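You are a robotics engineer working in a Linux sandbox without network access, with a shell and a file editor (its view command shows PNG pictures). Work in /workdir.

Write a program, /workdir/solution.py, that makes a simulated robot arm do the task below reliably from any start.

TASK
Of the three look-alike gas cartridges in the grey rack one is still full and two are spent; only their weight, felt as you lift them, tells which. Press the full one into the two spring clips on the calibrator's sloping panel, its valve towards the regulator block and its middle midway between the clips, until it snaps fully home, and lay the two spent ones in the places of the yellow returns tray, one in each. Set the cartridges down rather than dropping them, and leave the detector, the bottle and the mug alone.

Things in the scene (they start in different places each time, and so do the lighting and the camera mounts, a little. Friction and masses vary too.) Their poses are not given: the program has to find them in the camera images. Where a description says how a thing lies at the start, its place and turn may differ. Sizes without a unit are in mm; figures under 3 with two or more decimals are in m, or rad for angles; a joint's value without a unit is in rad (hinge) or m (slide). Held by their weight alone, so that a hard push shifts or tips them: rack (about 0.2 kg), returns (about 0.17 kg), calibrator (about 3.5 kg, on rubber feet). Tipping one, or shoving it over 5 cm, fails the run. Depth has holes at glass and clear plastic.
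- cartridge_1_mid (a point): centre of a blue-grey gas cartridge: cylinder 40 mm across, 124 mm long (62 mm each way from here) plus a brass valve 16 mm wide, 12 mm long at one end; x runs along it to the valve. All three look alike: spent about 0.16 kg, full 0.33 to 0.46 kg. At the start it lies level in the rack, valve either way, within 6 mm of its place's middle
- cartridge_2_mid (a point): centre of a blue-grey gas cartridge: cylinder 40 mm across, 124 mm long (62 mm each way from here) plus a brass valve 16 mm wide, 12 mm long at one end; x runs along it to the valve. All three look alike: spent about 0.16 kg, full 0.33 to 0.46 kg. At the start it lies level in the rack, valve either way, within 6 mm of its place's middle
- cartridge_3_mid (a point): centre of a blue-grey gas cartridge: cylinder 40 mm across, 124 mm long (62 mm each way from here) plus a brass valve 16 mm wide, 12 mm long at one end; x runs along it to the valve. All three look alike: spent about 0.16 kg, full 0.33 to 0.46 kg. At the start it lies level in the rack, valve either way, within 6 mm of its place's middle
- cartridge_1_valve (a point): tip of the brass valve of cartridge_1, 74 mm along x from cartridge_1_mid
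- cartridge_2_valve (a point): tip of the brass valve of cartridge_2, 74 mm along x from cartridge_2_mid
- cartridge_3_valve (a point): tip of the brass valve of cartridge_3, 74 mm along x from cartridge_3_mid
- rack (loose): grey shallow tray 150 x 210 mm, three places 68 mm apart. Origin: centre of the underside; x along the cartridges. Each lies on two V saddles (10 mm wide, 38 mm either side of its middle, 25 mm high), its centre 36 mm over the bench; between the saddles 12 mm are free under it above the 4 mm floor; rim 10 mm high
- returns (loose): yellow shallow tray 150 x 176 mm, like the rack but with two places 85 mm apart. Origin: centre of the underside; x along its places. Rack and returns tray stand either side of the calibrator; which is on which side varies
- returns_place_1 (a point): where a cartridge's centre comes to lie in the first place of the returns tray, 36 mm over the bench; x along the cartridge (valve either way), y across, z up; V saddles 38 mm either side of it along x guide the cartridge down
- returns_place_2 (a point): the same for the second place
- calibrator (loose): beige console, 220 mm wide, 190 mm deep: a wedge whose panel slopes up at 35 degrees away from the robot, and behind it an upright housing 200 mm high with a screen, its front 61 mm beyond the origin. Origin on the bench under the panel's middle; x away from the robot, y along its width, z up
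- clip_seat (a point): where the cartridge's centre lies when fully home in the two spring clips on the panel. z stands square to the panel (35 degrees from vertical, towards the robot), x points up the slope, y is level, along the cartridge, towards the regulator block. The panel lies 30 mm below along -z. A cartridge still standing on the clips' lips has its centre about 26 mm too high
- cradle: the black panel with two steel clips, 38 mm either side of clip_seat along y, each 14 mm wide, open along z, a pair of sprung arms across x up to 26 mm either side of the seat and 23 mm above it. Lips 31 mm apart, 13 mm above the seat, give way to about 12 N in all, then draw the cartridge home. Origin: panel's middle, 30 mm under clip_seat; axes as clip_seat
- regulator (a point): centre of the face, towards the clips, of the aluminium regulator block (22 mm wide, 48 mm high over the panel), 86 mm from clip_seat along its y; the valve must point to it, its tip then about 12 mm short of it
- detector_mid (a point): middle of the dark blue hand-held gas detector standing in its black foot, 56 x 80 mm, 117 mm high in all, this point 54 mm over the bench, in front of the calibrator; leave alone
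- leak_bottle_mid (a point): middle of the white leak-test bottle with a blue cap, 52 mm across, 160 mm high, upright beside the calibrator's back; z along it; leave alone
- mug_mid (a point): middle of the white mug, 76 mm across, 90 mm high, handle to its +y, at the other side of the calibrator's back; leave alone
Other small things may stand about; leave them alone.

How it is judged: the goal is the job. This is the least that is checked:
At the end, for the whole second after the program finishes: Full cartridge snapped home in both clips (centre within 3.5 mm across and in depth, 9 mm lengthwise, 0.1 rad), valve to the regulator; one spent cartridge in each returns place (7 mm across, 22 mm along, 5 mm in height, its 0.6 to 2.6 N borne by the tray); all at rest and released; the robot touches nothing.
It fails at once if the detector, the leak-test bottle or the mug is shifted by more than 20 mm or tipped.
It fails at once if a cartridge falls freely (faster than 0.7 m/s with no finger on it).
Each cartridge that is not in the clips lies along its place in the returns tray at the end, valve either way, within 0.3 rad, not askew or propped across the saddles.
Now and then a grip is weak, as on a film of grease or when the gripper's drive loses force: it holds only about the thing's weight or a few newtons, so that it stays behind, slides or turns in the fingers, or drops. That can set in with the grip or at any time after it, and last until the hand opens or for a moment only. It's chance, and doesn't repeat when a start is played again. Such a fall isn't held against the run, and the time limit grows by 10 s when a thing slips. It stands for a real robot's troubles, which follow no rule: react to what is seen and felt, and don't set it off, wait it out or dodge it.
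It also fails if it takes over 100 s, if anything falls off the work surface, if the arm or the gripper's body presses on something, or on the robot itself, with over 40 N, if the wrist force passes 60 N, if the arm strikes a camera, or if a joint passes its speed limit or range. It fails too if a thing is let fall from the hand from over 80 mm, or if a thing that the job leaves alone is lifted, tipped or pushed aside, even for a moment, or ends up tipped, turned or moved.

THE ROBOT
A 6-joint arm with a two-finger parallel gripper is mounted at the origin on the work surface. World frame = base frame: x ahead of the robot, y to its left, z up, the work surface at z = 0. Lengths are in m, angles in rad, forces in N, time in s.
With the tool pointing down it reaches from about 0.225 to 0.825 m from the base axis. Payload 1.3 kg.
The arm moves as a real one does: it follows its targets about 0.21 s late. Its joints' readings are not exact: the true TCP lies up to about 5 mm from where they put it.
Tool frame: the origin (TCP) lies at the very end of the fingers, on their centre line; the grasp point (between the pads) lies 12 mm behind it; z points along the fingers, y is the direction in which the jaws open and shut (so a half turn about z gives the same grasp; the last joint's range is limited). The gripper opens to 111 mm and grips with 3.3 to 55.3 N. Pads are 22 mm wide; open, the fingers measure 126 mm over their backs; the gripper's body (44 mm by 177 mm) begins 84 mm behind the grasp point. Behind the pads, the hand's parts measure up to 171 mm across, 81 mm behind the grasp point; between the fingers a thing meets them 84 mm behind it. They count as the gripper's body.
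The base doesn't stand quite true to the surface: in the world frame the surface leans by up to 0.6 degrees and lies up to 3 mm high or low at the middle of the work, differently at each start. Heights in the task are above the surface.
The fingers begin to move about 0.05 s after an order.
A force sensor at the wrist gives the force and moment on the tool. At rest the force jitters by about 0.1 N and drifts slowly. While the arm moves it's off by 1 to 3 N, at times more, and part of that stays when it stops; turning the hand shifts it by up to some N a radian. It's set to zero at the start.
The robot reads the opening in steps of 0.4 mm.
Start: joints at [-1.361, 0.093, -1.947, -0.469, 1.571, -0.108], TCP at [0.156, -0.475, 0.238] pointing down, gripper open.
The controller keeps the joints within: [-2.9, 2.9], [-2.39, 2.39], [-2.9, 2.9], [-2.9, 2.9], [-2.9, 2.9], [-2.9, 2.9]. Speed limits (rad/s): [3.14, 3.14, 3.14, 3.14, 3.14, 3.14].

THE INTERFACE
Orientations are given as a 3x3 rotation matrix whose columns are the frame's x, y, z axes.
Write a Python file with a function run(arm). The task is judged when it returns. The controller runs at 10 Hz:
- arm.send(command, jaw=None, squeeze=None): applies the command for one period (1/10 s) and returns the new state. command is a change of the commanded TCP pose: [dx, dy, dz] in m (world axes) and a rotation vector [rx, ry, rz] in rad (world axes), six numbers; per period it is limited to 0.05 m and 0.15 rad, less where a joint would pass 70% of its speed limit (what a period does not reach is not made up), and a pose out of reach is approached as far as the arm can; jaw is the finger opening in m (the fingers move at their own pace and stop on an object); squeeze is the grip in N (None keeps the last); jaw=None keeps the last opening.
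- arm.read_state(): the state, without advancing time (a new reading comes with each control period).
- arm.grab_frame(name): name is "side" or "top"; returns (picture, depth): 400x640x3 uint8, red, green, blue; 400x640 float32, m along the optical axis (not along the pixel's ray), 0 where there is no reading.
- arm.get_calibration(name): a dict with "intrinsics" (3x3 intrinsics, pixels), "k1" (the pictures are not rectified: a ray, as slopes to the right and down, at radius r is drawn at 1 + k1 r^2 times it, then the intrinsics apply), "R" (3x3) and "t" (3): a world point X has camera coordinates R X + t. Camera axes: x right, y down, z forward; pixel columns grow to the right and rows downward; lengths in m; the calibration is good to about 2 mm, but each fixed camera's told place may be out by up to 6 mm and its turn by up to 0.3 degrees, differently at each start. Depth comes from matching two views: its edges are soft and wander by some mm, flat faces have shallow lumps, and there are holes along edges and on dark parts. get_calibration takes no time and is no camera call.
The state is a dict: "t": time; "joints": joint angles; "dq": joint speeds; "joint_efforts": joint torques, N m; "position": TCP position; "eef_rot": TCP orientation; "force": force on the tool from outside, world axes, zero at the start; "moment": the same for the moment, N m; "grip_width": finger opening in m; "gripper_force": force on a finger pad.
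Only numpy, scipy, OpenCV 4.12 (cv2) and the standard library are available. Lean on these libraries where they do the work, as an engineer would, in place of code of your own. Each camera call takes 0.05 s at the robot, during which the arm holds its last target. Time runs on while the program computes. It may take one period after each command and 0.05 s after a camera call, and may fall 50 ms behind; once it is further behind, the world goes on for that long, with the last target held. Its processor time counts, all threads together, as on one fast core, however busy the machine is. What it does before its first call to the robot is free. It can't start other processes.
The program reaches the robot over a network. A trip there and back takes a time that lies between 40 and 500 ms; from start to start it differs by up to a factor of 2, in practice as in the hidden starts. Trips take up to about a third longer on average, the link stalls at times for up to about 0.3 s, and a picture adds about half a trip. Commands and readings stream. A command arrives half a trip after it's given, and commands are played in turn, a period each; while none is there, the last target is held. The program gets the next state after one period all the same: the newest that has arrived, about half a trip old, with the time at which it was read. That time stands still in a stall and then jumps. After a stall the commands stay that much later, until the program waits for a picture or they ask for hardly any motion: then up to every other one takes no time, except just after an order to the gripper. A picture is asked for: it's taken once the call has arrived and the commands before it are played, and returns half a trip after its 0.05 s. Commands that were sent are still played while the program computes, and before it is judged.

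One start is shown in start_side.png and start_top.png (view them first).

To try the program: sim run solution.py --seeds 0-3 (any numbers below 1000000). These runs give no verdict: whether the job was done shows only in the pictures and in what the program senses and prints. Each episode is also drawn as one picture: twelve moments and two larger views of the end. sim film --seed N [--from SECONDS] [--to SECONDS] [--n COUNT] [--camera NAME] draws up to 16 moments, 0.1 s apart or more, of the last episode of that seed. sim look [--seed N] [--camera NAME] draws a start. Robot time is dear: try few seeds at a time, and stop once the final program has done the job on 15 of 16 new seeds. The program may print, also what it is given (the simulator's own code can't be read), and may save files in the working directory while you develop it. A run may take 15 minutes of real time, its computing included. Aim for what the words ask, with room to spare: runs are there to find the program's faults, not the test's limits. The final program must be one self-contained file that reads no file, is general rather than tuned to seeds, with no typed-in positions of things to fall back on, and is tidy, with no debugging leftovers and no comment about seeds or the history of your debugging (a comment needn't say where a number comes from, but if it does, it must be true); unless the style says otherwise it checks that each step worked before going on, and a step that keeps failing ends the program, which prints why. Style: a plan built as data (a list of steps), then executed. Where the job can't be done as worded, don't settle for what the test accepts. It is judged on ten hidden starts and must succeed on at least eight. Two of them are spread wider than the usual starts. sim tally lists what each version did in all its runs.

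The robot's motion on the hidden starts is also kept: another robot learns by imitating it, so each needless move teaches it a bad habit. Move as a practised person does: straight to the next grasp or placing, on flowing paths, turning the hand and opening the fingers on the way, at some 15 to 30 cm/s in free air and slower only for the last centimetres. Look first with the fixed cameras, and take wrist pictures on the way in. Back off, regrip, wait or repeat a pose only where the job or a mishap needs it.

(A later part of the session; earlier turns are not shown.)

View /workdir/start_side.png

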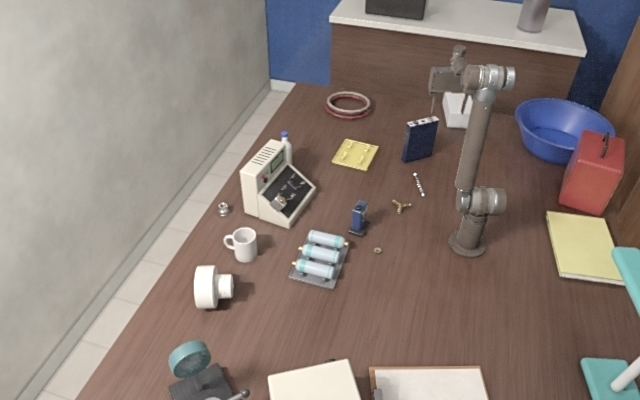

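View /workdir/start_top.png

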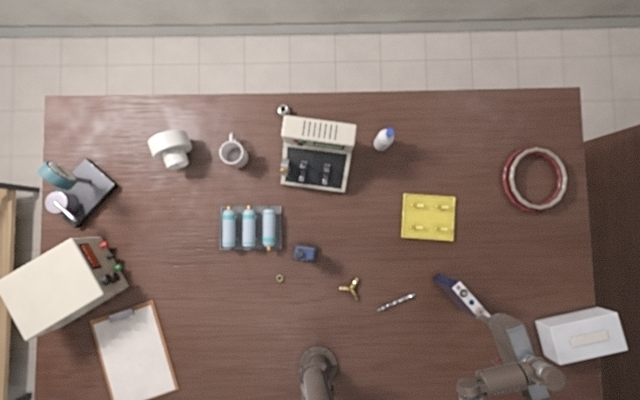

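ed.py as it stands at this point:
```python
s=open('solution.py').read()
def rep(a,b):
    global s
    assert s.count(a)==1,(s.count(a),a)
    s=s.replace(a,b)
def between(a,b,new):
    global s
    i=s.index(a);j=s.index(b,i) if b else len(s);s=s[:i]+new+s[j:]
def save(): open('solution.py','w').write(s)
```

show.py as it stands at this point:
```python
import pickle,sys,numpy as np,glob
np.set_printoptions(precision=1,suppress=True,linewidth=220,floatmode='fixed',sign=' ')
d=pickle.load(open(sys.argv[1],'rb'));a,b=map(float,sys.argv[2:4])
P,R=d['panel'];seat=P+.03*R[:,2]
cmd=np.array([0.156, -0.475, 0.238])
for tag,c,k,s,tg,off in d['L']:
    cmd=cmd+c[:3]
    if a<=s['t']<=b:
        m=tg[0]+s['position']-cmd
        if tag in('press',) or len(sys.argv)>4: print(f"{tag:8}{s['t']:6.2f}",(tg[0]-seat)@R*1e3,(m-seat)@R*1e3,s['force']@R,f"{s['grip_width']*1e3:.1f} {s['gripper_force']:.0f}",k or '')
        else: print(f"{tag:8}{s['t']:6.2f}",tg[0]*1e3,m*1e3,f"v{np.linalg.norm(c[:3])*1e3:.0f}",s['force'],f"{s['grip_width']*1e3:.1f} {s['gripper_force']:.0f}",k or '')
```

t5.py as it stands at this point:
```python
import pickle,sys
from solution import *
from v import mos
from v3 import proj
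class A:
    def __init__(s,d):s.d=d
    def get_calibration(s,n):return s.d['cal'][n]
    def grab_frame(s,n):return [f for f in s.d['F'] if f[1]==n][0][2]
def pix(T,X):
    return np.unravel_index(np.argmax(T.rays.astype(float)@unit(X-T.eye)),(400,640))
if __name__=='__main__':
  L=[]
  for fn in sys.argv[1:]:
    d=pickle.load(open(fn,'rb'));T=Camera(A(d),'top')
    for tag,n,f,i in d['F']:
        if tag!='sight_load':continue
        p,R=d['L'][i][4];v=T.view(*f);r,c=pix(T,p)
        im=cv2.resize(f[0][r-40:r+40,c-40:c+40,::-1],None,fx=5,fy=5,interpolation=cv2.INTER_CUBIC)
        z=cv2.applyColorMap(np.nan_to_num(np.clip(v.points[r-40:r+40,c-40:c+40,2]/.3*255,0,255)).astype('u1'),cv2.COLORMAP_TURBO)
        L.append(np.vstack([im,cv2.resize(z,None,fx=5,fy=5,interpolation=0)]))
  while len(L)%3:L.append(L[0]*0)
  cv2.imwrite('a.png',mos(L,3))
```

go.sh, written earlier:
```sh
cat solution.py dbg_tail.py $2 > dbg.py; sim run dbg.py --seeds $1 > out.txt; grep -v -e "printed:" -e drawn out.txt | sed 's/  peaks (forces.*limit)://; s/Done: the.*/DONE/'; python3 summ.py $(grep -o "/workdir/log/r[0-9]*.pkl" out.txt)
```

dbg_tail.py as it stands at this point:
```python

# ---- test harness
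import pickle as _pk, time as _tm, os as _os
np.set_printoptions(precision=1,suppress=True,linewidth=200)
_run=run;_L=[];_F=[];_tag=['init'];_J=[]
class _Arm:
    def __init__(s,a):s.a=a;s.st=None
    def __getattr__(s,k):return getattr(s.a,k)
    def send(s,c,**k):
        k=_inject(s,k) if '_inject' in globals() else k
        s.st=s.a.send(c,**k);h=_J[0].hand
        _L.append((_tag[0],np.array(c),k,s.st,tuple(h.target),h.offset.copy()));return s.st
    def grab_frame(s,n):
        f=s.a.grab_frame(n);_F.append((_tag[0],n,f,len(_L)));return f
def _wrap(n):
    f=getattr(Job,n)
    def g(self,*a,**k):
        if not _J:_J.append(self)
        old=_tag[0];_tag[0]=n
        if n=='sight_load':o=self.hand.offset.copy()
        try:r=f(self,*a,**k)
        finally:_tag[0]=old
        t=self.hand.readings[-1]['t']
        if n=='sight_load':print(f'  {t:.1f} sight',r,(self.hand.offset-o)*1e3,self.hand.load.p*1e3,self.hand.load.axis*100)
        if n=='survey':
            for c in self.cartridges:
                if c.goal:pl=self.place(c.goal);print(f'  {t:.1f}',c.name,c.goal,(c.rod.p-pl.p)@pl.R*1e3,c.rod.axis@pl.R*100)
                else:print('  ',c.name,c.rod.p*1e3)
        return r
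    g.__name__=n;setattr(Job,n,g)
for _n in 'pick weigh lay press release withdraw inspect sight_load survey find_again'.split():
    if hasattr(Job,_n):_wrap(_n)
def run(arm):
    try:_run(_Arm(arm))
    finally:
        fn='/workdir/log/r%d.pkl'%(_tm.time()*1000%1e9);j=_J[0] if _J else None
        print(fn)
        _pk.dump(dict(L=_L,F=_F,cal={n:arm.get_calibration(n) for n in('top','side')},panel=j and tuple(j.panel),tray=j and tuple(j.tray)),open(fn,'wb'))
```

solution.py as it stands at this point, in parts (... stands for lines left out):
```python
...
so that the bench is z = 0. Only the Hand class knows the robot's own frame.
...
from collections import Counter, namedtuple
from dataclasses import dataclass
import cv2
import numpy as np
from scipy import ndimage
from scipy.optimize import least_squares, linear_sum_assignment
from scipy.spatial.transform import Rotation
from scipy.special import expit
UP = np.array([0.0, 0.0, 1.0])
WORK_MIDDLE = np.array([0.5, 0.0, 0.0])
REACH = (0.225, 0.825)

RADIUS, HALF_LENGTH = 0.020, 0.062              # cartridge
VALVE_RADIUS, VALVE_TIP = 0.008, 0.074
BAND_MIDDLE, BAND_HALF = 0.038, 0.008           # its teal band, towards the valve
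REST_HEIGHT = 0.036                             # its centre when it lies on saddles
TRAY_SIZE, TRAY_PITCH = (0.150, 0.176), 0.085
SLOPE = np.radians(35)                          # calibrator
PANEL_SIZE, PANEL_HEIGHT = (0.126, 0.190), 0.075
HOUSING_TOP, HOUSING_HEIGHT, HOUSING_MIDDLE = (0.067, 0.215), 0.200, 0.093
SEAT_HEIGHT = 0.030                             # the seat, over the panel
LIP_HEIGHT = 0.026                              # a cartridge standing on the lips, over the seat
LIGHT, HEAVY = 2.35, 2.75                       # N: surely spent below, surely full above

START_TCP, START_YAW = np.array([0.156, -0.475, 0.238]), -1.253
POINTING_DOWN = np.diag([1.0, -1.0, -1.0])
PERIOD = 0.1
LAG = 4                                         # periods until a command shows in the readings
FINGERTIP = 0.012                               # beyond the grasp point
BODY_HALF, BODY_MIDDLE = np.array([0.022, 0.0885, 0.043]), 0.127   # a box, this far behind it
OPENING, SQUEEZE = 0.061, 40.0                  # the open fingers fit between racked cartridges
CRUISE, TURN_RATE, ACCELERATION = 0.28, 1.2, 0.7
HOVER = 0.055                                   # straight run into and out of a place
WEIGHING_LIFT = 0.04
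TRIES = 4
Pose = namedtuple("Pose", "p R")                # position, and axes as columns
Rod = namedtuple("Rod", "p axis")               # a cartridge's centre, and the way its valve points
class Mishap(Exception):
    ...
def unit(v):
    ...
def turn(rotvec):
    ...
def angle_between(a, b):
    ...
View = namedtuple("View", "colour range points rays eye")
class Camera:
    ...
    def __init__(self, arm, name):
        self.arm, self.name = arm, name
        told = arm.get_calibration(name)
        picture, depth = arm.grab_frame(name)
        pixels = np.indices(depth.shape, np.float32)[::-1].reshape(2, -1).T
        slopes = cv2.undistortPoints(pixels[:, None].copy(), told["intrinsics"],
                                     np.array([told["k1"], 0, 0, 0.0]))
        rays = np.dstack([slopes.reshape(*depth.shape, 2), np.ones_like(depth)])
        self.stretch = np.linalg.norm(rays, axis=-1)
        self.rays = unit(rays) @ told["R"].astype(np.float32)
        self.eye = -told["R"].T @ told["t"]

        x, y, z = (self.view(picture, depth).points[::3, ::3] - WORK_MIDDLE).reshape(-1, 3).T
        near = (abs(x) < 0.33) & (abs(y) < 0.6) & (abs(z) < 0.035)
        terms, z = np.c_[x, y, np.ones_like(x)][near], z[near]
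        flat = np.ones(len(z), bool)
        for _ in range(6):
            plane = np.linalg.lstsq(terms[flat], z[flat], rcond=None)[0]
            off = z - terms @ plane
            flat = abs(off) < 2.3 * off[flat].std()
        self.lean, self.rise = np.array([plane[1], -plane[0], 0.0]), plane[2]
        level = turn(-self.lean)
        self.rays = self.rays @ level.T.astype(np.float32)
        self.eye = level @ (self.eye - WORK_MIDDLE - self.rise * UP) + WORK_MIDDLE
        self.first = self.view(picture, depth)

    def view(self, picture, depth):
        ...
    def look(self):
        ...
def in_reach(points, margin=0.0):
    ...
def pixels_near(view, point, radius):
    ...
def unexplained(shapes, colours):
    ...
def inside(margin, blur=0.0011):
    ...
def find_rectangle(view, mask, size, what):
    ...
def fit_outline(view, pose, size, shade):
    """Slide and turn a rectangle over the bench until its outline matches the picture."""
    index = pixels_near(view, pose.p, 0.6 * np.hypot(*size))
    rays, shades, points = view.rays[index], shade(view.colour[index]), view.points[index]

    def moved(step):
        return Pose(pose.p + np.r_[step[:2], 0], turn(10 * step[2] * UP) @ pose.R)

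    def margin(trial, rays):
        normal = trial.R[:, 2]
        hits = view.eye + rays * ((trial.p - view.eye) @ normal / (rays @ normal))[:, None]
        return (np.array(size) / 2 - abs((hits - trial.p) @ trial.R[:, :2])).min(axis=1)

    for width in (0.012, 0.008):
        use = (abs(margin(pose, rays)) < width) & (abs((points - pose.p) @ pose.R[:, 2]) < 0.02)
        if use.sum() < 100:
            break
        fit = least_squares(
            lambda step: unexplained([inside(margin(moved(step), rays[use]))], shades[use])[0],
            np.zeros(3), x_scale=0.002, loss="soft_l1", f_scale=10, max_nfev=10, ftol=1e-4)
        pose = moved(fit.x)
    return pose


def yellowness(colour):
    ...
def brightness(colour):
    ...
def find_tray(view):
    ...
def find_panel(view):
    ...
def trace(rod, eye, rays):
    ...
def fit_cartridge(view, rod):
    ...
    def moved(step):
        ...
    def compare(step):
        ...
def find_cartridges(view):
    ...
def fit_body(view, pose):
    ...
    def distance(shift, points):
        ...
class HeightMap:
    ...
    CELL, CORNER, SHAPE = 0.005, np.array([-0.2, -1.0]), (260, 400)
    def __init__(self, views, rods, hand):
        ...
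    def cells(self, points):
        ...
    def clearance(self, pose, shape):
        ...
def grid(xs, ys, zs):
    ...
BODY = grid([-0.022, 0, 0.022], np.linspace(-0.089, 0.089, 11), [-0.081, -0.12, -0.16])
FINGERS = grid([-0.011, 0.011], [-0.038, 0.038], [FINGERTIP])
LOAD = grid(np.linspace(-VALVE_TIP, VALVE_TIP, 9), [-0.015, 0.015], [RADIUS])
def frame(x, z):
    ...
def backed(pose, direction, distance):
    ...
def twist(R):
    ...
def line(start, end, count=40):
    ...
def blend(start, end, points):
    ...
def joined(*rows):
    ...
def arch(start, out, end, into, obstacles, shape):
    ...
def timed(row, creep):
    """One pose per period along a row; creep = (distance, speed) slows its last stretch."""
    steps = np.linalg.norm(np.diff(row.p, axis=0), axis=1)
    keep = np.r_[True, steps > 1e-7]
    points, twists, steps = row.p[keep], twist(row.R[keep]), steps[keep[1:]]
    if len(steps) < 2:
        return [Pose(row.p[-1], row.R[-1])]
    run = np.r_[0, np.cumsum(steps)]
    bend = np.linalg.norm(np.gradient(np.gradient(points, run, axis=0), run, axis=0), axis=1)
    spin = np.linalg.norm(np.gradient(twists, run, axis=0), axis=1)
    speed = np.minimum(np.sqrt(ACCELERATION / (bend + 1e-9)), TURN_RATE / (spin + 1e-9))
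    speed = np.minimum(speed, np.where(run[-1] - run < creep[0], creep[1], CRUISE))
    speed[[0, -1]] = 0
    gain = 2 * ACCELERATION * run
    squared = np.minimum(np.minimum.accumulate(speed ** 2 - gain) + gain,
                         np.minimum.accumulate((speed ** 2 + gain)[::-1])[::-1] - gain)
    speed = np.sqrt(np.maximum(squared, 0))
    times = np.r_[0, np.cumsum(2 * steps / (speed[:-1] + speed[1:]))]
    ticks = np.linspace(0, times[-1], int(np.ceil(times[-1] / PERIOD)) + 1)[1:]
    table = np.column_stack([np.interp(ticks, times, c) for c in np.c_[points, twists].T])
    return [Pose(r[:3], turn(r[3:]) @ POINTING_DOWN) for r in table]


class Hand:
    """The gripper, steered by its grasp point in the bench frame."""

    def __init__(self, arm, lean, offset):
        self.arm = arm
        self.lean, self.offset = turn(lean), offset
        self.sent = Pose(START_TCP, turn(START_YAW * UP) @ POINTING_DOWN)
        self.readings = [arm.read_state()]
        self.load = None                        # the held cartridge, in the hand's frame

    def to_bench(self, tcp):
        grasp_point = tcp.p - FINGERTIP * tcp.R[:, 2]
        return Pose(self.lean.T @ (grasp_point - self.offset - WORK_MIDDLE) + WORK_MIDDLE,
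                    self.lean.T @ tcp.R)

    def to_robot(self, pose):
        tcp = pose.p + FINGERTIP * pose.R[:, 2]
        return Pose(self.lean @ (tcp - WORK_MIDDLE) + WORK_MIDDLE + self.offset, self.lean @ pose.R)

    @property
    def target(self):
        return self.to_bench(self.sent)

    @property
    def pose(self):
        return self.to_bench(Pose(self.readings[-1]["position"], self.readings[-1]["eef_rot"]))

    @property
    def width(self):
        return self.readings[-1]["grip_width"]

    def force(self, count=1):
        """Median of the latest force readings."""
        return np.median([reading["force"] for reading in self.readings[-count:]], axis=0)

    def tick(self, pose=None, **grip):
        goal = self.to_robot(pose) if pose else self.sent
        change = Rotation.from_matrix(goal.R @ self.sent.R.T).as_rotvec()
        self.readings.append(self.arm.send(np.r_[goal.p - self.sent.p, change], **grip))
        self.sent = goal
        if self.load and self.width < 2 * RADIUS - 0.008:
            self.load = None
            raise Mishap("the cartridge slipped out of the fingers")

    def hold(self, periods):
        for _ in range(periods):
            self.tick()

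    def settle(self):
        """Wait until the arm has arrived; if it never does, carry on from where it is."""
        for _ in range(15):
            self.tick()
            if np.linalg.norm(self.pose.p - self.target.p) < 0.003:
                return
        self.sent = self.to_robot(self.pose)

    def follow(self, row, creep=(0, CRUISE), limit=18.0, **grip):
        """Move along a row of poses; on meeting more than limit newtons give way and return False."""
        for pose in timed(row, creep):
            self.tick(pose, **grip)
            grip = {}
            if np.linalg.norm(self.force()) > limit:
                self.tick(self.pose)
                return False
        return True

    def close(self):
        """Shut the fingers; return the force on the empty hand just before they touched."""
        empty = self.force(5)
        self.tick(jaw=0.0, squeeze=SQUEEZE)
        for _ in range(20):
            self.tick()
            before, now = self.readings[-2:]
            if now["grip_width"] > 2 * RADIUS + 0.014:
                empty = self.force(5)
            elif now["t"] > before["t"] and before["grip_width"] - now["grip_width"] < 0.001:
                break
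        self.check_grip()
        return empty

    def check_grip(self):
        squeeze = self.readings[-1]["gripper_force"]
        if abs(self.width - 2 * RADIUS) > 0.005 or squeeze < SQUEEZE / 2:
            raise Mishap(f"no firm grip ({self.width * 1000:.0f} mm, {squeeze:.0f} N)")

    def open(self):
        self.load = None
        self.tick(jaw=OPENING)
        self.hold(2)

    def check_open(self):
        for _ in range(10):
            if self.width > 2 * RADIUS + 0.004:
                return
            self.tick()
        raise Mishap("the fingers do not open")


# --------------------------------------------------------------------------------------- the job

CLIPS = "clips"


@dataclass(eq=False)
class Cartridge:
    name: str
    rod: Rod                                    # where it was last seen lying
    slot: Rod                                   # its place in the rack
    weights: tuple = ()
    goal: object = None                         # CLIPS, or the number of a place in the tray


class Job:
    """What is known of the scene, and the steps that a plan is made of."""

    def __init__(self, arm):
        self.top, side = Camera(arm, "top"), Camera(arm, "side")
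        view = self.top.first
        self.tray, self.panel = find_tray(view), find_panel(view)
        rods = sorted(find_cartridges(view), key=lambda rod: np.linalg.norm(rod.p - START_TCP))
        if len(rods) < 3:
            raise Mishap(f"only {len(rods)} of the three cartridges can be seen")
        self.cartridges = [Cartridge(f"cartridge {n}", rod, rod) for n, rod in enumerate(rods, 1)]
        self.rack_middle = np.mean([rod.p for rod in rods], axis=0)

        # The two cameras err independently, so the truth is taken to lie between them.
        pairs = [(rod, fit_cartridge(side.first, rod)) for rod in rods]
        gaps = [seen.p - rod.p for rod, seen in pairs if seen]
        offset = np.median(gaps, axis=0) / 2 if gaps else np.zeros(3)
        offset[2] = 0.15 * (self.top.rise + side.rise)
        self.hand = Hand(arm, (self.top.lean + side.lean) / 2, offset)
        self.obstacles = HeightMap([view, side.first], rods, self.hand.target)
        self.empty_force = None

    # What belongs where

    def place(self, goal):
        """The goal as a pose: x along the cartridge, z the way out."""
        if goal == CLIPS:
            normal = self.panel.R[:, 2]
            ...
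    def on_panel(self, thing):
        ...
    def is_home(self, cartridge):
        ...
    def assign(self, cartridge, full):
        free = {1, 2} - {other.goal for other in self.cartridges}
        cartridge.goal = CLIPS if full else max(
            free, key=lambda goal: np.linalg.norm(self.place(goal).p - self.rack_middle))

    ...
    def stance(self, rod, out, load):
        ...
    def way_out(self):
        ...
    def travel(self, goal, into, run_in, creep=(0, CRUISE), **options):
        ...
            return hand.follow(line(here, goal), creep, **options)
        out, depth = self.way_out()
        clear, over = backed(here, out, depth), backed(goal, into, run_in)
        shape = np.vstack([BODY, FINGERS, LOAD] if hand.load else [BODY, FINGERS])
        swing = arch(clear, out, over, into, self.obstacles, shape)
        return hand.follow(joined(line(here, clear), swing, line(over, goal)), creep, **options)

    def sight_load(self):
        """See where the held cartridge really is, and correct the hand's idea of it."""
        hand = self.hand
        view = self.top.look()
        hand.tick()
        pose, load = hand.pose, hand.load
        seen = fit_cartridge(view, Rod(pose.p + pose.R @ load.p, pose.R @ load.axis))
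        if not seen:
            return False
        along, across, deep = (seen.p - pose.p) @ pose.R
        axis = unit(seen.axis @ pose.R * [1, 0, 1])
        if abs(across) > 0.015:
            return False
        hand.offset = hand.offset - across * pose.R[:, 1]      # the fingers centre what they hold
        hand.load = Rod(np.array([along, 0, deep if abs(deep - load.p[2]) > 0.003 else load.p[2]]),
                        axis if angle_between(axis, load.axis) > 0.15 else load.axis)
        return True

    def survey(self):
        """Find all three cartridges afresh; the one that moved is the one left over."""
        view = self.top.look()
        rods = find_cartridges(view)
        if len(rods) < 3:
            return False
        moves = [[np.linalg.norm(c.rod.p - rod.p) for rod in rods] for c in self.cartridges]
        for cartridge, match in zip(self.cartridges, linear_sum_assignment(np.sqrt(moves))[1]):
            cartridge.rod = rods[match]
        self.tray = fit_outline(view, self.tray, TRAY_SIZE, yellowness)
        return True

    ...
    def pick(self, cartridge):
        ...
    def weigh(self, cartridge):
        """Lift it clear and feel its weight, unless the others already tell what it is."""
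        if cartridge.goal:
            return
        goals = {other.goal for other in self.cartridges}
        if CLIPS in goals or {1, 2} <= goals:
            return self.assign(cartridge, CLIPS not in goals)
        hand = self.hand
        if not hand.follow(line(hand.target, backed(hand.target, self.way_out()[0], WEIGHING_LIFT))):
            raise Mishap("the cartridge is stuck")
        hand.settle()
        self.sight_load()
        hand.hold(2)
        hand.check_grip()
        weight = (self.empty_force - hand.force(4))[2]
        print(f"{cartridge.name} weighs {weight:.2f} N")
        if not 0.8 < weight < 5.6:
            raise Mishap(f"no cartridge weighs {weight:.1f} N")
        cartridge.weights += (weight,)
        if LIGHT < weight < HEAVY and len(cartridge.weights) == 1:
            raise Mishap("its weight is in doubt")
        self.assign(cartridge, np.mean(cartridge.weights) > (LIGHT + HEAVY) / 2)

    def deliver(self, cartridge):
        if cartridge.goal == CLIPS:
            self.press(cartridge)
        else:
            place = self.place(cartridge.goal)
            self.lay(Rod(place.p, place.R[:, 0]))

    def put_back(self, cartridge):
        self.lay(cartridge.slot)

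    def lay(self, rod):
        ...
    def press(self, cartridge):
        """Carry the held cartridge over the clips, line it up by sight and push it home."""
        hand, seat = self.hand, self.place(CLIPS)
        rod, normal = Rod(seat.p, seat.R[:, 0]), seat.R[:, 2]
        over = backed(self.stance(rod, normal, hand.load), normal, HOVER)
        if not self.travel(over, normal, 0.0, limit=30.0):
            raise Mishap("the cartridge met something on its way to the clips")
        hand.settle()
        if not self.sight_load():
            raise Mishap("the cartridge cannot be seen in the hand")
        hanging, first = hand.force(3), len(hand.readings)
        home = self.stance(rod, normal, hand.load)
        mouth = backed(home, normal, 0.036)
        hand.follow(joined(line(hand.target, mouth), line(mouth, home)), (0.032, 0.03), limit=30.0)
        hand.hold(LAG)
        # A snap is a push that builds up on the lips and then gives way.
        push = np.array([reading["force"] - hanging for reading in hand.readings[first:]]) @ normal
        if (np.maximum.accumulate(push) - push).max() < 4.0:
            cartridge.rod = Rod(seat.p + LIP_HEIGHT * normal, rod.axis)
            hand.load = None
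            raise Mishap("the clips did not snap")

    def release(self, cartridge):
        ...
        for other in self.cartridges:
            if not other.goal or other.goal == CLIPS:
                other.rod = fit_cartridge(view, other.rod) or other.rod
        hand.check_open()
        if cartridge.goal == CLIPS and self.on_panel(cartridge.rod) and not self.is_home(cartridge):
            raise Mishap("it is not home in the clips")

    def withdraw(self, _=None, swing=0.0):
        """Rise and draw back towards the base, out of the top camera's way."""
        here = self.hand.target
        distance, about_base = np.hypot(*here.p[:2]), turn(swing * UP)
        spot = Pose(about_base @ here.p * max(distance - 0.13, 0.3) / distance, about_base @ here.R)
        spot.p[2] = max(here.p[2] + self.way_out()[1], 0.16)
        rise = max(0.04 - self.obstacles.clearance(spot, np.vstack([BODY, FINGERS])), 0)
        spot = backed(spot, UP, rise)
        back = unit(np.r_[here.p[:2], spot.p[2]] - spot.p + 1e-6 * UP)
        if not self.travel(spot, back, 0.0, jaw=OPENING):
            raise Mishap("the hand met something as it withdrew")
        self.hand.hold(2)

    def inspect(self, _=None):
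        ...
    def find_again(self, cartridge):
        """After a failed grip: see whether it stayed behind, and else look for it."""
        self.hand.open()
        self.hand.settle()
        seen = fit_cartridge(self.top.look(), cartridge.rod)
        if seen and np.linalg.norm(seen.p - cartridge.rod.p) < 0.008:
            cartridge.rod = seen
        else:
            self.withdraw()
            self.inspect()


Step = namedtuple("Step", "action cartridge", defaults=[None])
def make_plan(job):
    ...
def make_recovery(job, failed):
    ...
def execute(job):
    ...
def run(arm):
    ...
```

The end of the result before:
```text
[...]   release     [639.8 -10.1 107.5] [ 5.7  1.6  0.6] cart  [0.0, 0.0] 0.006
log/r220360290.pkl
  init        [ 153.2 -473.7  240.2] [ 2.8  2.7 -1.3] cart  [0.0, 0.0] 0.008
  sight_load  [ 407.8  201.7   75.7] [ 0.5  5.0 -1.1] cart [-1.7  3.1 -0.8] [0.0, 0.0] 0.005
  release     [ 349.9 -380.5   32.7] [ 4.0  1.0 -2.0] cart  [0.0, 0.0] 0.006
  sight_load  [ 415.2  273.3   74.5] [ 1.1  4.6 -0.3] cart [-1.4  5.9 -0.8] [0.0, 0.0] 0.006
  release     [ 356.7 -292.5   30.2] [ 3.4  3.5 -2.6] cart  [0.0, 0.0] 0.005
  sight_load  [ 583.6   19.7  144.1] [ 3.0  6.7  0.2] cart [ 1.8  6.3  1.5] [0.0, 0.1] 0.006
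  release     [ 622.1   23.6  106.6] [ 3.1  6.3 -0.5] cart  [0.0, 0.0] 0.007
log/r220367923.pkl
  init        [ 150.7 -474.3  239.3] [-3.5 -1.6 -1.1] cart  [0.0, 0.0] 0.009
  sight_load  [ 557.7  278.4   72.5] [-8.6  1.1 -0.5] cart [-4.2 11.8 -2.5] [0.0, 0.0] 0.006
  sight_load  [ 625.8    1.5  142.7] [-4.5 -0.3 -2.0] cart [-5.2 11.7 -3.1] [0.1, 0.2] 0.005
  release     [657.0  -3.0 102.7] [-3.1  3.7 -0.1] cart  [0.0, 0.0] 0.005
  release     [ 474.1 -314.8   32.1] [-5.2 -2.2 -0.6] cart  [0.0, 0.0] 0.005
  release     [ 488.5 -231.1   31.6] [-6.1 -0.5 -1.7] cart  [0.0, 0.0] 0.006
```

```bash
cd /workdir; python3 - <<'E'
from ed import *
rep("(0.126, 0.190), 0.075","(0.126, 0.190), 0.073")
rep("for width in (0.012, 0.008)","for width in (0.016, 0.008)")
rep("        self.lean, self.rise = np.array([plane[1], -plane[0], 0.0]), plane[2]\n","        self.lean = np.array([plane[1], -plane[0], 0.0])\n")
rep("self.rise * UP","plane[2] * UP")
rep('''    def __init__(self, arm, lean, offset):
        self.arm = arm
        self.lean, self.offset = turn(lean), offset
''','''    def __init__(self, arm, lean, view):
        self.arm = arm
        self.lean, self.offset = turn(lean), np.zeros(3)
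''')
rep('''in the hand's frame

''','''in the hand's frame
        shift = fit_body(view, self.pose)       # ties the camera's frame to the robot's
        if shift is None:
            print("The gripper cannot be made out; relying on the camera's calibration alone.")
        else:
            self.offset = -shift

''')
between('        self.top, side = Camera','    # What belongs','''        side, self.top = Camera(arm, "side"), Camera(arm, "top")
        view = self.top.first
        self.hand = Hand(arm, (self.top.lean + side.lean) / 2, view)
        self.tray, self.panel = find_tray(view), find_panel(view)
        # Nearest the tray first, so that none is carried over the others.
        rods = sorted(find_cartridges(view), key=lambda rod: np.linalg.norm(rod.p - self.tray.p))
        if len(rods) < 3:
            raise Mishap(f"only {len(rods)} of the three cartridges can be seen")
        self.cartridges = [Cartridge(f"cartridge {n}", rod, rod) for n, rod in enumerate(rods, 1)]
        self.obstacles = HeightMap([view, side.first], rods, self.hand.target)
        self.empty_force = None

''')
rep("self.place(goal).p - self.rack_middle","self.place(goal).p - cartridge.slot.p")
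between("    def sight_load","    def survey",'''    def sight_load(self):
        """See how the cartridge really sits in the hand."""
        hand = self.hand
        view = self.top.look()
        hand.tick()
        pose, load = hand.pose, hand.load
        seen = fit_cartridge(view, Rod(pose.p + pose.R @ load.p, pose.R @ load.axis))
        if not seen:
            raise Mishap("the cartridge is not where it should be in the hand")
        along, across, deep = (seen.p - pose.p) @ pose.R
        axis = unit(seen.axis @ pose.R * [1, 0, 1])
        # The jaws fix it across; in depth and in tilt only a clear slip outweighs the camera's noise.
        hand.load = Rod(np.array([along, across / 2, deep if abs(deep - load.p[2]) > 0.004 else load.p[2]]),
                        axis if angle_between(axis, load.axis) > 0.12 else load.axis)

''')
rep('''        self.sight_load()
        hand.hold(2)
''','''        hand.hold(4)
''')
rep("self.lay(Rod(place.p, place.R[:, 0]))","self.lay(cartridge, Rod(place.p, place.R[:, 0]))")
rep("self.lay(cartridge.slot)","self.lay(cartridge, cartridge.slot)")
between("    def lay","    def withdraw",'''    def lay(self, cartridge, rod):
        """Carry the held cartridge to rod, valve either way, and lower it until it is borne."""
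        hand = self.hand
        rod = Rod(rod.p, unit(rod.axis * [1, 1, 0]) * np.sign(rod.axis[0] * hand.load.axis[0]))
        goal = backed(self.stance(rod, UP, hand.load), UP, -0.001)
        arrived = self.travel(goal, UP, HOVER, (0.015, 0.04))
        if np.linalg.norm(hand.target.p - goal.p) > HOVER:
            raise Mishap("the cartridge met something on its way")
        cartridge.rod = rod
        if not arrived:
            hand.load = None
            raise Mishap("the cartridge came down on something too early")
        hanging = hand.force(8)[2]
        hand.hold(LAG - 1)
        for _ in range(12):
            if hand.force()[2] > hanging + 1.2:
                return
            hand.tick(backed(hand.target, UP, -0.001))
        hand.load = None
        raise Mishap("its weight is not felt to be borne")

    def press(self, cartridge):
        """Carry the held cartridge over the clips, line it up by sight and push it home."""
        hand, seat = self.hand, self.place(CLIPS)
        rod, normal = Rod(seat.p, seat.R[:, 0]), seat.R[:, 2]
        over = backed(self.stance(rod, normal, hand.load), normal, HOVER)
        if not self.travel(over, normal, 0.0, limit=PRESS_LIMIT):
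            raise Mishap("the cartridge met something on its way to the clips")
        hand.settle()
        self.sight_load()
        hanging, first = hand.force(3), len(hand.readings)
        home = backed(self.stance(rod, normal, hand.load), normal, 0.001)
        mouth = backed(home, normal, LIP_HEIGHT + 0.01)
        hand.follow(joined(line(hand.target, mouth), line(mouth, home)), (LIP_HEIGHT + 0.005, 0.03),
                    limit=PRESS_LIMIT)
        hand.hold(LAG)
        # A snap is a push that builds up on the lips and then gives way.
        push = np.array([reading["force"] - hanging for reading in hand.readings[first:]]) @ normal
        if (np.maximum.accumulate(push) - push).max() < 4.0:
            cartridge.rod = Rod(seat.p + LIP_HEIGHT * normal, rod.axis)
            hand.load = None
            raise Mishap("the clips did not snap")
        cartridge.rod = rod

    def release(self, cartridge):
        """Let go, and use the moment to look at the clips and at the cartridges still waiting."""
        self.hand.open()
        view = self.top.look()
        self.hand.check_open()
        for other in self.cartridges:
            if not other.goal and other is not cartridge:
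                other.rod = fit_cartridge(view, other.rod) or other.rod
        if self.on_panel(cartridge.rod):
            seen = fit_cartridge(view, cartridge.rod)
            cartridge.rod = seen or cartridge.rod
            if not (seen and self.is_home(cartridge)):
                raise Mishap("it is not seen to be home in the clips")

''')
rep('''        if seen and np.linalg.norm(seen.p - cartridge.rod.p) < 0.008:
            cartridge.rod = seen
        else:
''','''        if not seen or np.linalg.norm(seen.p - cartridge.rod.p) > 0.006:
''')
rep("limit=18.0","limit=BUMP_LIMIT")
rep("TRIES = 4","BUMP_LIMIT, PRESS_LIMIT = 18.0, 30.0            # N at the wrist\nTRIES = 4")
save()
E
sed -i "s/print(f'  {t:.1f} sight',r,(self.hand.offset-o)\*1e3,/print(f'  {t:.1f} sight',/" dbg_tail.py
mkdir -p old; mv log/r*.pkl old/; bash go.sh 10-17
```

```text
seed 10: ran (34.06 s, 0.21 s of it while the program computed)
 {'wrist_N': 8.85, 'joint_speed': 0.31}
    cartridge 1 weighs 1.63 N
    cartridge 2 weighs 1.77 N
      28.6 sight [-0.4 -1.8  0. ] [100.   0.   0.]
      32.4 cartridge 1 2 [ 8.4 -2.6 -1.4] [100.    0.6  -2.9]
      32.4 cartridge 2 1 [10.7 -1.8 -0.8] [-100.     0.9    1.2]
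      32.4 cartridge 3 clips [-0.2  0.1  1.7] [100.   -1.3   1.9]
    DONE
    /workdir/log/r220579487.pkl
seed 11: ran (34.69 s, 0.18 s of it while the program computed)
 {'wrist_N': 7.03, 'joint_speed': 0.53}
    cartridge 1 weighs 1.51 N
    cartridge 2 weighs 1.64 N
      29.6 sight [-1.6 -1.7  0. ] [100.   0.   0.]
      33.2 cartridge 1 1 [-3.1 -0.8 -0.3] [-100.     2.1    1.6]
      33.2 cartridge 2 2 [-0.8 -1.9 -1.1] [100.   -1.6  -1.3]
      33.2 cartridge 3 clips [-6.1  0.9 -1. ] [100.   -0.4  -0.5]
    DONE
    /workdir/log/r220577423.pkl
seed 12: ran (34.19 s, 0.23 s of it while the program computed)
 {'wrist_N': 10.1, 'joint_speed': 0.31}
    cartridge 1 weighs 3.95 N
      8.7 sight [-2.9  2.   0. ] [100.   0.   0.]
    release cartridge 1: it is not seen to be home in the clips
      32.4 cartridge 1 clips [-0.7 -0.6 -0.6] [99.9 -3.4  4.1]
      32.4 cartridge 2 2 [ 6.9 -1.9 -0.9] [-100.     0.7   -0.4]
      32.4 cartridge 3 1 [ 3.6 -2.7 -0.8] [100.   -0.7  -0.7]
    DONE
    /workdir/log/r220582661.pkl
seed 13: ran (34.0 s, 0.21 s of it while the program computed)
 {'wrist_N': 8.46, 'joint_speed': 0.27}
    cartridge 1 weighs 1.55 N
    cartridge 2 weighs 1.56 N
      28.8 sight [-0.3  0.   0. ] [100.   0.   0.]
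      32.4 cartridge 1 2 [ 3.1  0.5 -0.9] [100.    0.5  -2. ]
      32.4 cartridge 2 1 [ 4.1 -1.6 -0.5] [-100.     0.1   -1.6]
      32.4 cartridge 3 clips [-1.  -0.2 -0.5] [100.   -0.5  -0.5]
    DONE
    /workdir/log/r220577089.pkl
seed 14: ran (34.56 s, 0.17 s of it while the program computed)
 {'wrist_N': 10.43, 'joint_speed': 0.54}
    cartridge 1 weighs 4.05 N
      10.0 sight [-2.2 -0.   0. ] [100.   0.   0.]
      33.0 cartridge 1 clips [ 2.1 -0.5 -0.2] [100.   -0.9   2.1]
      33.0 cartridge 2 1 [-1.7 -1.3 -1.2] [-100.     1.9    1.4]
      33.0 cartridge 3 2 [ 1.5 -2.3 -0.6] [100.   -1.    1.8]
    DONE
    /workdir/log/r220631097.pkl
seed 15: ran (35.53 s, 0.15 s of it while the program computed)
 {'wrist_N': 11.61, 'joint_speed': 0.27}
    cartridge 1 weighs 1.83 N
    cartridge 2 weighs 1.91 N
      30.2 sight [0.4 0.6 0. ] [-100.    0.    0.]
      33.9 cartridge 1 1 [-0.8 -1.3 -0.7] [100.   -0.4  -2.4]
      33.9 cartridge 2 2 [-4.  -1.3 -0.5] [100.    0.4  -0.8]
      33.9 cartridge 3 clips [-1.1 -1.2  0.6] [100.   -1.1   1.1]
    DONE
    /workdir/log/r220632641.pkl
seed 16: ran (32.51 s, 0.15 s of it while the program computed)
 {'wrist_N': 8.61, 'joint_speed': 0.52}
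    cartridge 1 weighs 1.88 N
    cartridge 2 weighs 1.51 N
      27.4 sight [-1.8 -1.7  0. ] [-100.    0.    0.]
      31.0 cartridge 1 2 [ 5.1 -1.  -0.5] [100.  -1.   1.]
      31.0 cartridge 2 1 [ 4.1 -2.1 -0.2] [100.   -0.8   1.2]
      31.0 cartridge 3 clips [-1.8 -0.4 -0.6] [99.9 -1.8  3. ]
    DONE
    /workdir/log/r220634243.pkl
seed 17: ran (35.28 s, 0.23 s of it while the program computed)
 {'wrist_N': 8.23, 'joint_speed': 0.51}
    cartridge 1 weighs 1.44 N
    cartridge 2 weighs 1.70 N
      29.9 sight [-6.9 -2.3  0. ] [100.   0.   0.]
      33.6 cartridge 1 1 [ 1.9 -0.5 -0.4] [-100.    -0.9   -0.6]
      33.6 cartridge 2 2 [-1.2 -2.3 -1.9] [99.9  2.1  3. ]
      33.6 cartridge 3 clips [ 2.6  1.2 -0.8] [100.    0.1  -1.2]
    DONE
    /workdir/log/r220639214.pkl
8 run
9487.pkl [-1.5 +0.1 F-0.4] (z30 -2.4 F4) [+1.8 +0.2 F-1.1] (z29 -2.1 F8) [+1.3 +0.9 F-0.3] PRESS e[-0.9 -0.4  0.2] F[-4.4 -0.2  0.2] pk8.4 lat-4.9 weak []
7423.pkl [-3.8 -0.9 F+1.3] (z33 +1.1 F4) [-0.9 -0.5 F+0.9] (z32 +1.1 F4) [-2.0 -0.9 F+0.3] PRESS e[ 1.3 -5.5  0.2] F[ 2.4  0.2  2.4] pk7.6 lat-0.4 weak []
2661.pkl [+1.9 -0.5 F-1.0] PRESS e[ 0.5 -0.6  1.4] F[-2.7 -0.5  6.6] pk7.9 lat-2.4 [-0.2 -0.4 F-0.5] (z30 -0.8 F7) [-0.4 +0.6 F-0.3] (z29 -1.4 F9) weak []
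7089.pkl [-4.0 +1.5 F-0.1] (z30 -1.0 F5) [+4.0 +1.5 F+1.8] (z32 -1.1 F8) [+3.8 +1.9 F+0.8] PRESS e[ 0.5 -0.7  1.4] F[-3.3 -0.0  7.0] pk7.8 lat-2.7 weak []
1097.pkl [-0.1 +0.9 F+0.7] PRESS e[ 0.7  2.1  0.2] F[ 2.4 -0.6 -2.8] pk7.6 lat-1.1 [-0.4 -0.2 F+0.7] (z34 +0.1 F7) [+3.9 +0.2 F+0.3] (z30 -0.2 F11) weak []
2641.pkl [-2.3 -0.4 F+0.2] (z33 +2.2 F10) [+1.1 -1.0 F+0.8] (z31 +1.2 F9) [+0.6 -1.1 F-0.4] PRESS e[ 1.1 -2.3  0.5] F[ 1.9  0.0 -0.6] pk8.1 lat-1.5 weak [6.4]
4243.pkl [-2.0 +1.2 F+0.4] (z35 -2.6 F7) [+3.4 +1.0 F+0.1] (z34 -1.6 F3) [+3.2 +1.1 F-0.3] PRESS e[ 0.6 -0.3  1.9] F[-4.0 -0.3  9.0] pk9.0 lat-4.0 weak [3.9, 4.2]
9214.pkl [-1.9 -3.0 F-1.7] (z32 -0.6 F5) [-0.1 -2.9 F-2.3] (z34 -0.3 F3) [+0.5 -1.4 F-1.3] PRESS e[-0.5 -0.1  0.2] F[-3.5  0.0 -0.3] pk8.2 lat-4.4 weak []
```

```bash
cd /workdir; python3 show.py log/r220577423.pkl 28.3 32 p; cat > t9.py <<'E'
from t5 import *
import glob
np.set_printoptions(precision=1,suppress=True,linewidth=220,floatmode='fixed',sign=' ')
for fn in sorted(glob.glob('log/r*.pkl')+glob.glob('old/r*.pkl')):
    d=pickle.load(open(fn,'rb'));a=A(d);T=Camera(a,'top');P,R=find_panel(T.first);seat=P+.03*R[:,2];o=[]
    for tag,n,f,i in d['F']:
        if tag=='survey' or tag in('release','find_again') and np.linalg.norm(d['L'][i-1][4][0]-seat)<.03:
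            r=fit_cartridge(T.view(*f),Rod(seat,R[:,1]));o.append(f"{tag} {r and (r.p-seat)@R*1e3} {r and r.axis@R[:,[0,2]]*100}")
    print(fn[-8:],*o)
E
python3 t9.py
```

```text
press    28.32 [-40.8 101.3 129.0] [-72.4 172.0 155.1] [-2.6  0.4 -1.9] 38.7 41 
press    28.42 [-31.0  77.7 118.9] [-63.0 150.6 149.2] [-2.8  0.8 -3.3] 38.7 41 
press    28.52 [-21.5  54.6 107.4] [-52.2 127.6 142.3] [-2.7  1.2 -2.2] 38.7 41 
press    28.63 [-12.6  32.3  94.1] [-39.4  98.2 132.0] [-2.9  0.5 -3.0] 38.7 41 
press    28.73 [-5.6 14.5 80.2] [-26.6  68.1 119.1] [-2.4  0.5 -3.1] 38.7 41 
press    28.83 [-1.5  4.0 67.7] [-16.5  38.6 103.2] [-2.0  0.3 -2.9] 38.7 41 
press    28.93 [-0.1  0.4 58.5] [-11.1  12.4  83.8] [-1.2 -0.5 -5.0] 38.7 41 
press    29.03 [  0.0   0.0  55.0] [-6.9  3.6 69.7] [-2.1 -0.0 -3.9] 38.7 41 
press    29.12 [  0.0   0.0  55.0] [-5.1  0.2 63.0] [-3.0  0.8 -4.0] 38.7 41 
press    29.23 [  0.0   0.0  55.0] [-2.0 -1.1 58.3] [-2.2  0.3 -3.4] 38.7 41 
press    29.32 [  0.0   0.0  55.0] [-1.0 -0.7 56.7] [-2.4  0.5 -3.2] 38.7 41 
sight_load 29.62 [  0.0   0.0  55.0] [ 0.2 -0.1 55.4] [-2.5  0.3 -3.1] 38.7 41 
press    29.72 [  0.0   0.0  55.0] [-0.0 -0.4 58.7] [-2.6  0.3 -3.0] 38.7 41 
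press    29.82 [  0.3   0.3  51.6] [-0.4 -0.9 64.9] [-2.4  0.4 -2.7] 38.7 41 
press    29.92 [  1.3   1.2  41.7] [ 0.6 -0.1 61.1] [-2.3  0.6 -2.6] 38.7 41 
press    30.01 [  1.7   1.6  33.1] [  1.4   0.7  50.5] [-2.5  0.6 -2.7] 38.7 41 
press    30.12 [  1.7   1.6  29.6] [  1.5   1.5  42.1] [-2.6  0.8 -3.3] 38.7 41 
press    30.22 [  1.7   1.6  26.7] [  1.7   2.0  36.7] [-2.9  0.5 -3.3] 38.7 41 
press    30.32 [  1.7   1.6  23.7] [  1.9   2.4  32.8] [-2.6  0.5 -2.7] 38.7 41 
press    30.41 [  1.7   1.6  20.8] [  3.5   2.3  30.6] [-1.8  1.0 -0.6] 38.7 41 
press    30.51 [  1.7   1.6  17.8] [  3.7   2.5  28.2] [-3.2  0.3  3.7] 38.7 41 
press    30.61 [  1.7   1.6  14.9] [  3.6   3.2  25.5] [-2.8  0.2  4.4] 38.7 41 
press    30.72 [  1.7   1.6  11.9] [  3.3   4.1  22.4] [-2.0 -0.1  3.6] 38.7 41 
press    30.82 [ 1.7  1.6  8.9] [  3.0   4.9  18.6] [-0.8  0.1  1.4] 38.7 41 
press    30.91 [ 1.7  1.6  6.0] [  2.7   4.8  15.1] [ 0.7  0.8 -1.9] 38.7 41 
press    31.02 [ 1.7  1.6  3.0] [  2.5   3.6  10.4] [ 1.6  1.1 -4.9] 38.7 41 
press    31.12 [ 1.7  1.6  1.0] [ 2.4  2.0  5.2] [ 1.7  1.5 -6.3] 38.7 41 
press    31.22 [ 1.7  1.6  1.0] [ 2.7 -0.2  2.6] [ 1.6  1.4 -6.0] 38.7 41 
press    31.32 [ 1.7  1.6  1.0] [ 3.0 -3.5  1.3] [ 0.6  0.5 -2.8] 38.7 41 
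press    31.42 [ 1.7  1.6  1.0] [ 3.1 -4.0  1.3] [-0.0  0.7 -1.3] 38.7 41 
release  31.52 [ 1.7  1.6  1.0] [ 3.1 -4.0  1.2] [-0.1  0.5 -0.7] 38.7 41 {'jaw': 0.061}
release  31.62 [ 1.7  1.6  1.0] [ 2.9 -3.3  1.3] [-0.4  0.2 -0.2] 43.2 0 
release  31.71 [ 1.7  1.6  1.0] [ 2.2  0.5  1.3] [-0.4  0.1 -0.2] 55.7 0 
withdraw 31.98 [ 1.7  1.6  1.0] [ 2.3  2.5 -2.0] [-0.3  0.3 -0.4] 60.9 0 {'jaw': 0.061}
7089.pkl release [ 0.4 -0.4  0.4] [ 0.5 -0.1] survey [ 0.2 -1.0 -0.5] [ 0.5 -0.6]
7423.pkl release [ 0.7 -5.5  1.8] [ 2.7  1.4] survey [-0.9 -6.1 -1.0] [ 0.3 -0.5]
9487.pkl release [-0.1 -0.5  1.5] [ 0.0  0.1] survey [-0.1 -0.2  1.8] [ 1.4  2.0]
2661.pkl release None None find_again [ 1.2 -0.4  0.2] [ 3.5  3.9] survey [ 0.6 -0.7 -0.6] [ 3.5  4.1]
1097.pkl release [ 1.8  2.0  1.5] [-1.5 -0.9] survey [ 0.5  2.1 -0.1] [ 1.0  2.2]
2641.pkl release [ 1.6 -0.9  0.5] [ 2.0  4.3] survey [ 1.2 -1.1  0.6] [ 1.1  1.1]
4243.pkl release [ 1.2 -1.7  1.0] [ 0.5  1.9] survey [ 0.5 -1.8 -0.6] [ 1.8  3.0]
9214.pkl release [-0.6  3.3  0.5] [-0.4 -0.6] survey [-1.3  2.6 -0.9] [-0.2 -1.4]
9996.pkl release [ 0.2 -0.0  1.1] [ 1.0  0.7] survey [-0.6  0.3  0.4] [ 2.3  1.5]
0892.pkl release [-0.4  0.9  0.6] [ 1.3  1.3] survey [-1.5  0.2 -0.4] [ 0.6  1.8]
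8489.pkl release [ 0.5  1.6  1.8] [ 3.3  3.7] survey [-0.5  1.5 -0.6] [ 3.2  3.6]
8747.pkl release [ 0.8  2.5  2.3] [ 1.6  0.8] survey [-0.4  2.1 -0.1] [ 1.3  1.2]
0926.pkl release [ 0.2 -1.2  1.5] [ 1.6  2.0] survey [-0.8 -1.7 -0.1] [ 1.3  1.5]
1105.pkl release [ 1.0  0.6  1.7] [-0.3  1.6] survey [ 0.5  0.8  0.2] [ 1.0  3.0]
0962.pkl release [ 0.1  1.7  1.4] [ 2.6  3.1] survey [-0.6  1.2  1.4] [ 2.2  3.0]
8055.pkl release [-0.5 -0.5  2.3] [-2.0 -2.1] survey [-1.3 -1.1  1.0] [ 0.7 -0.3]
0290.pkl release [-0.3  0.9  0.4] [ 2.6  3.8] survey [-0.6  0.8 -0.4] [ 2.0  1.8]
7923.pkl release [ 1.0 -0.4  1.8] [-0.5 -0.1] survey [ 0.2 -0.2  0.5] [ 0.9  2.3]
```

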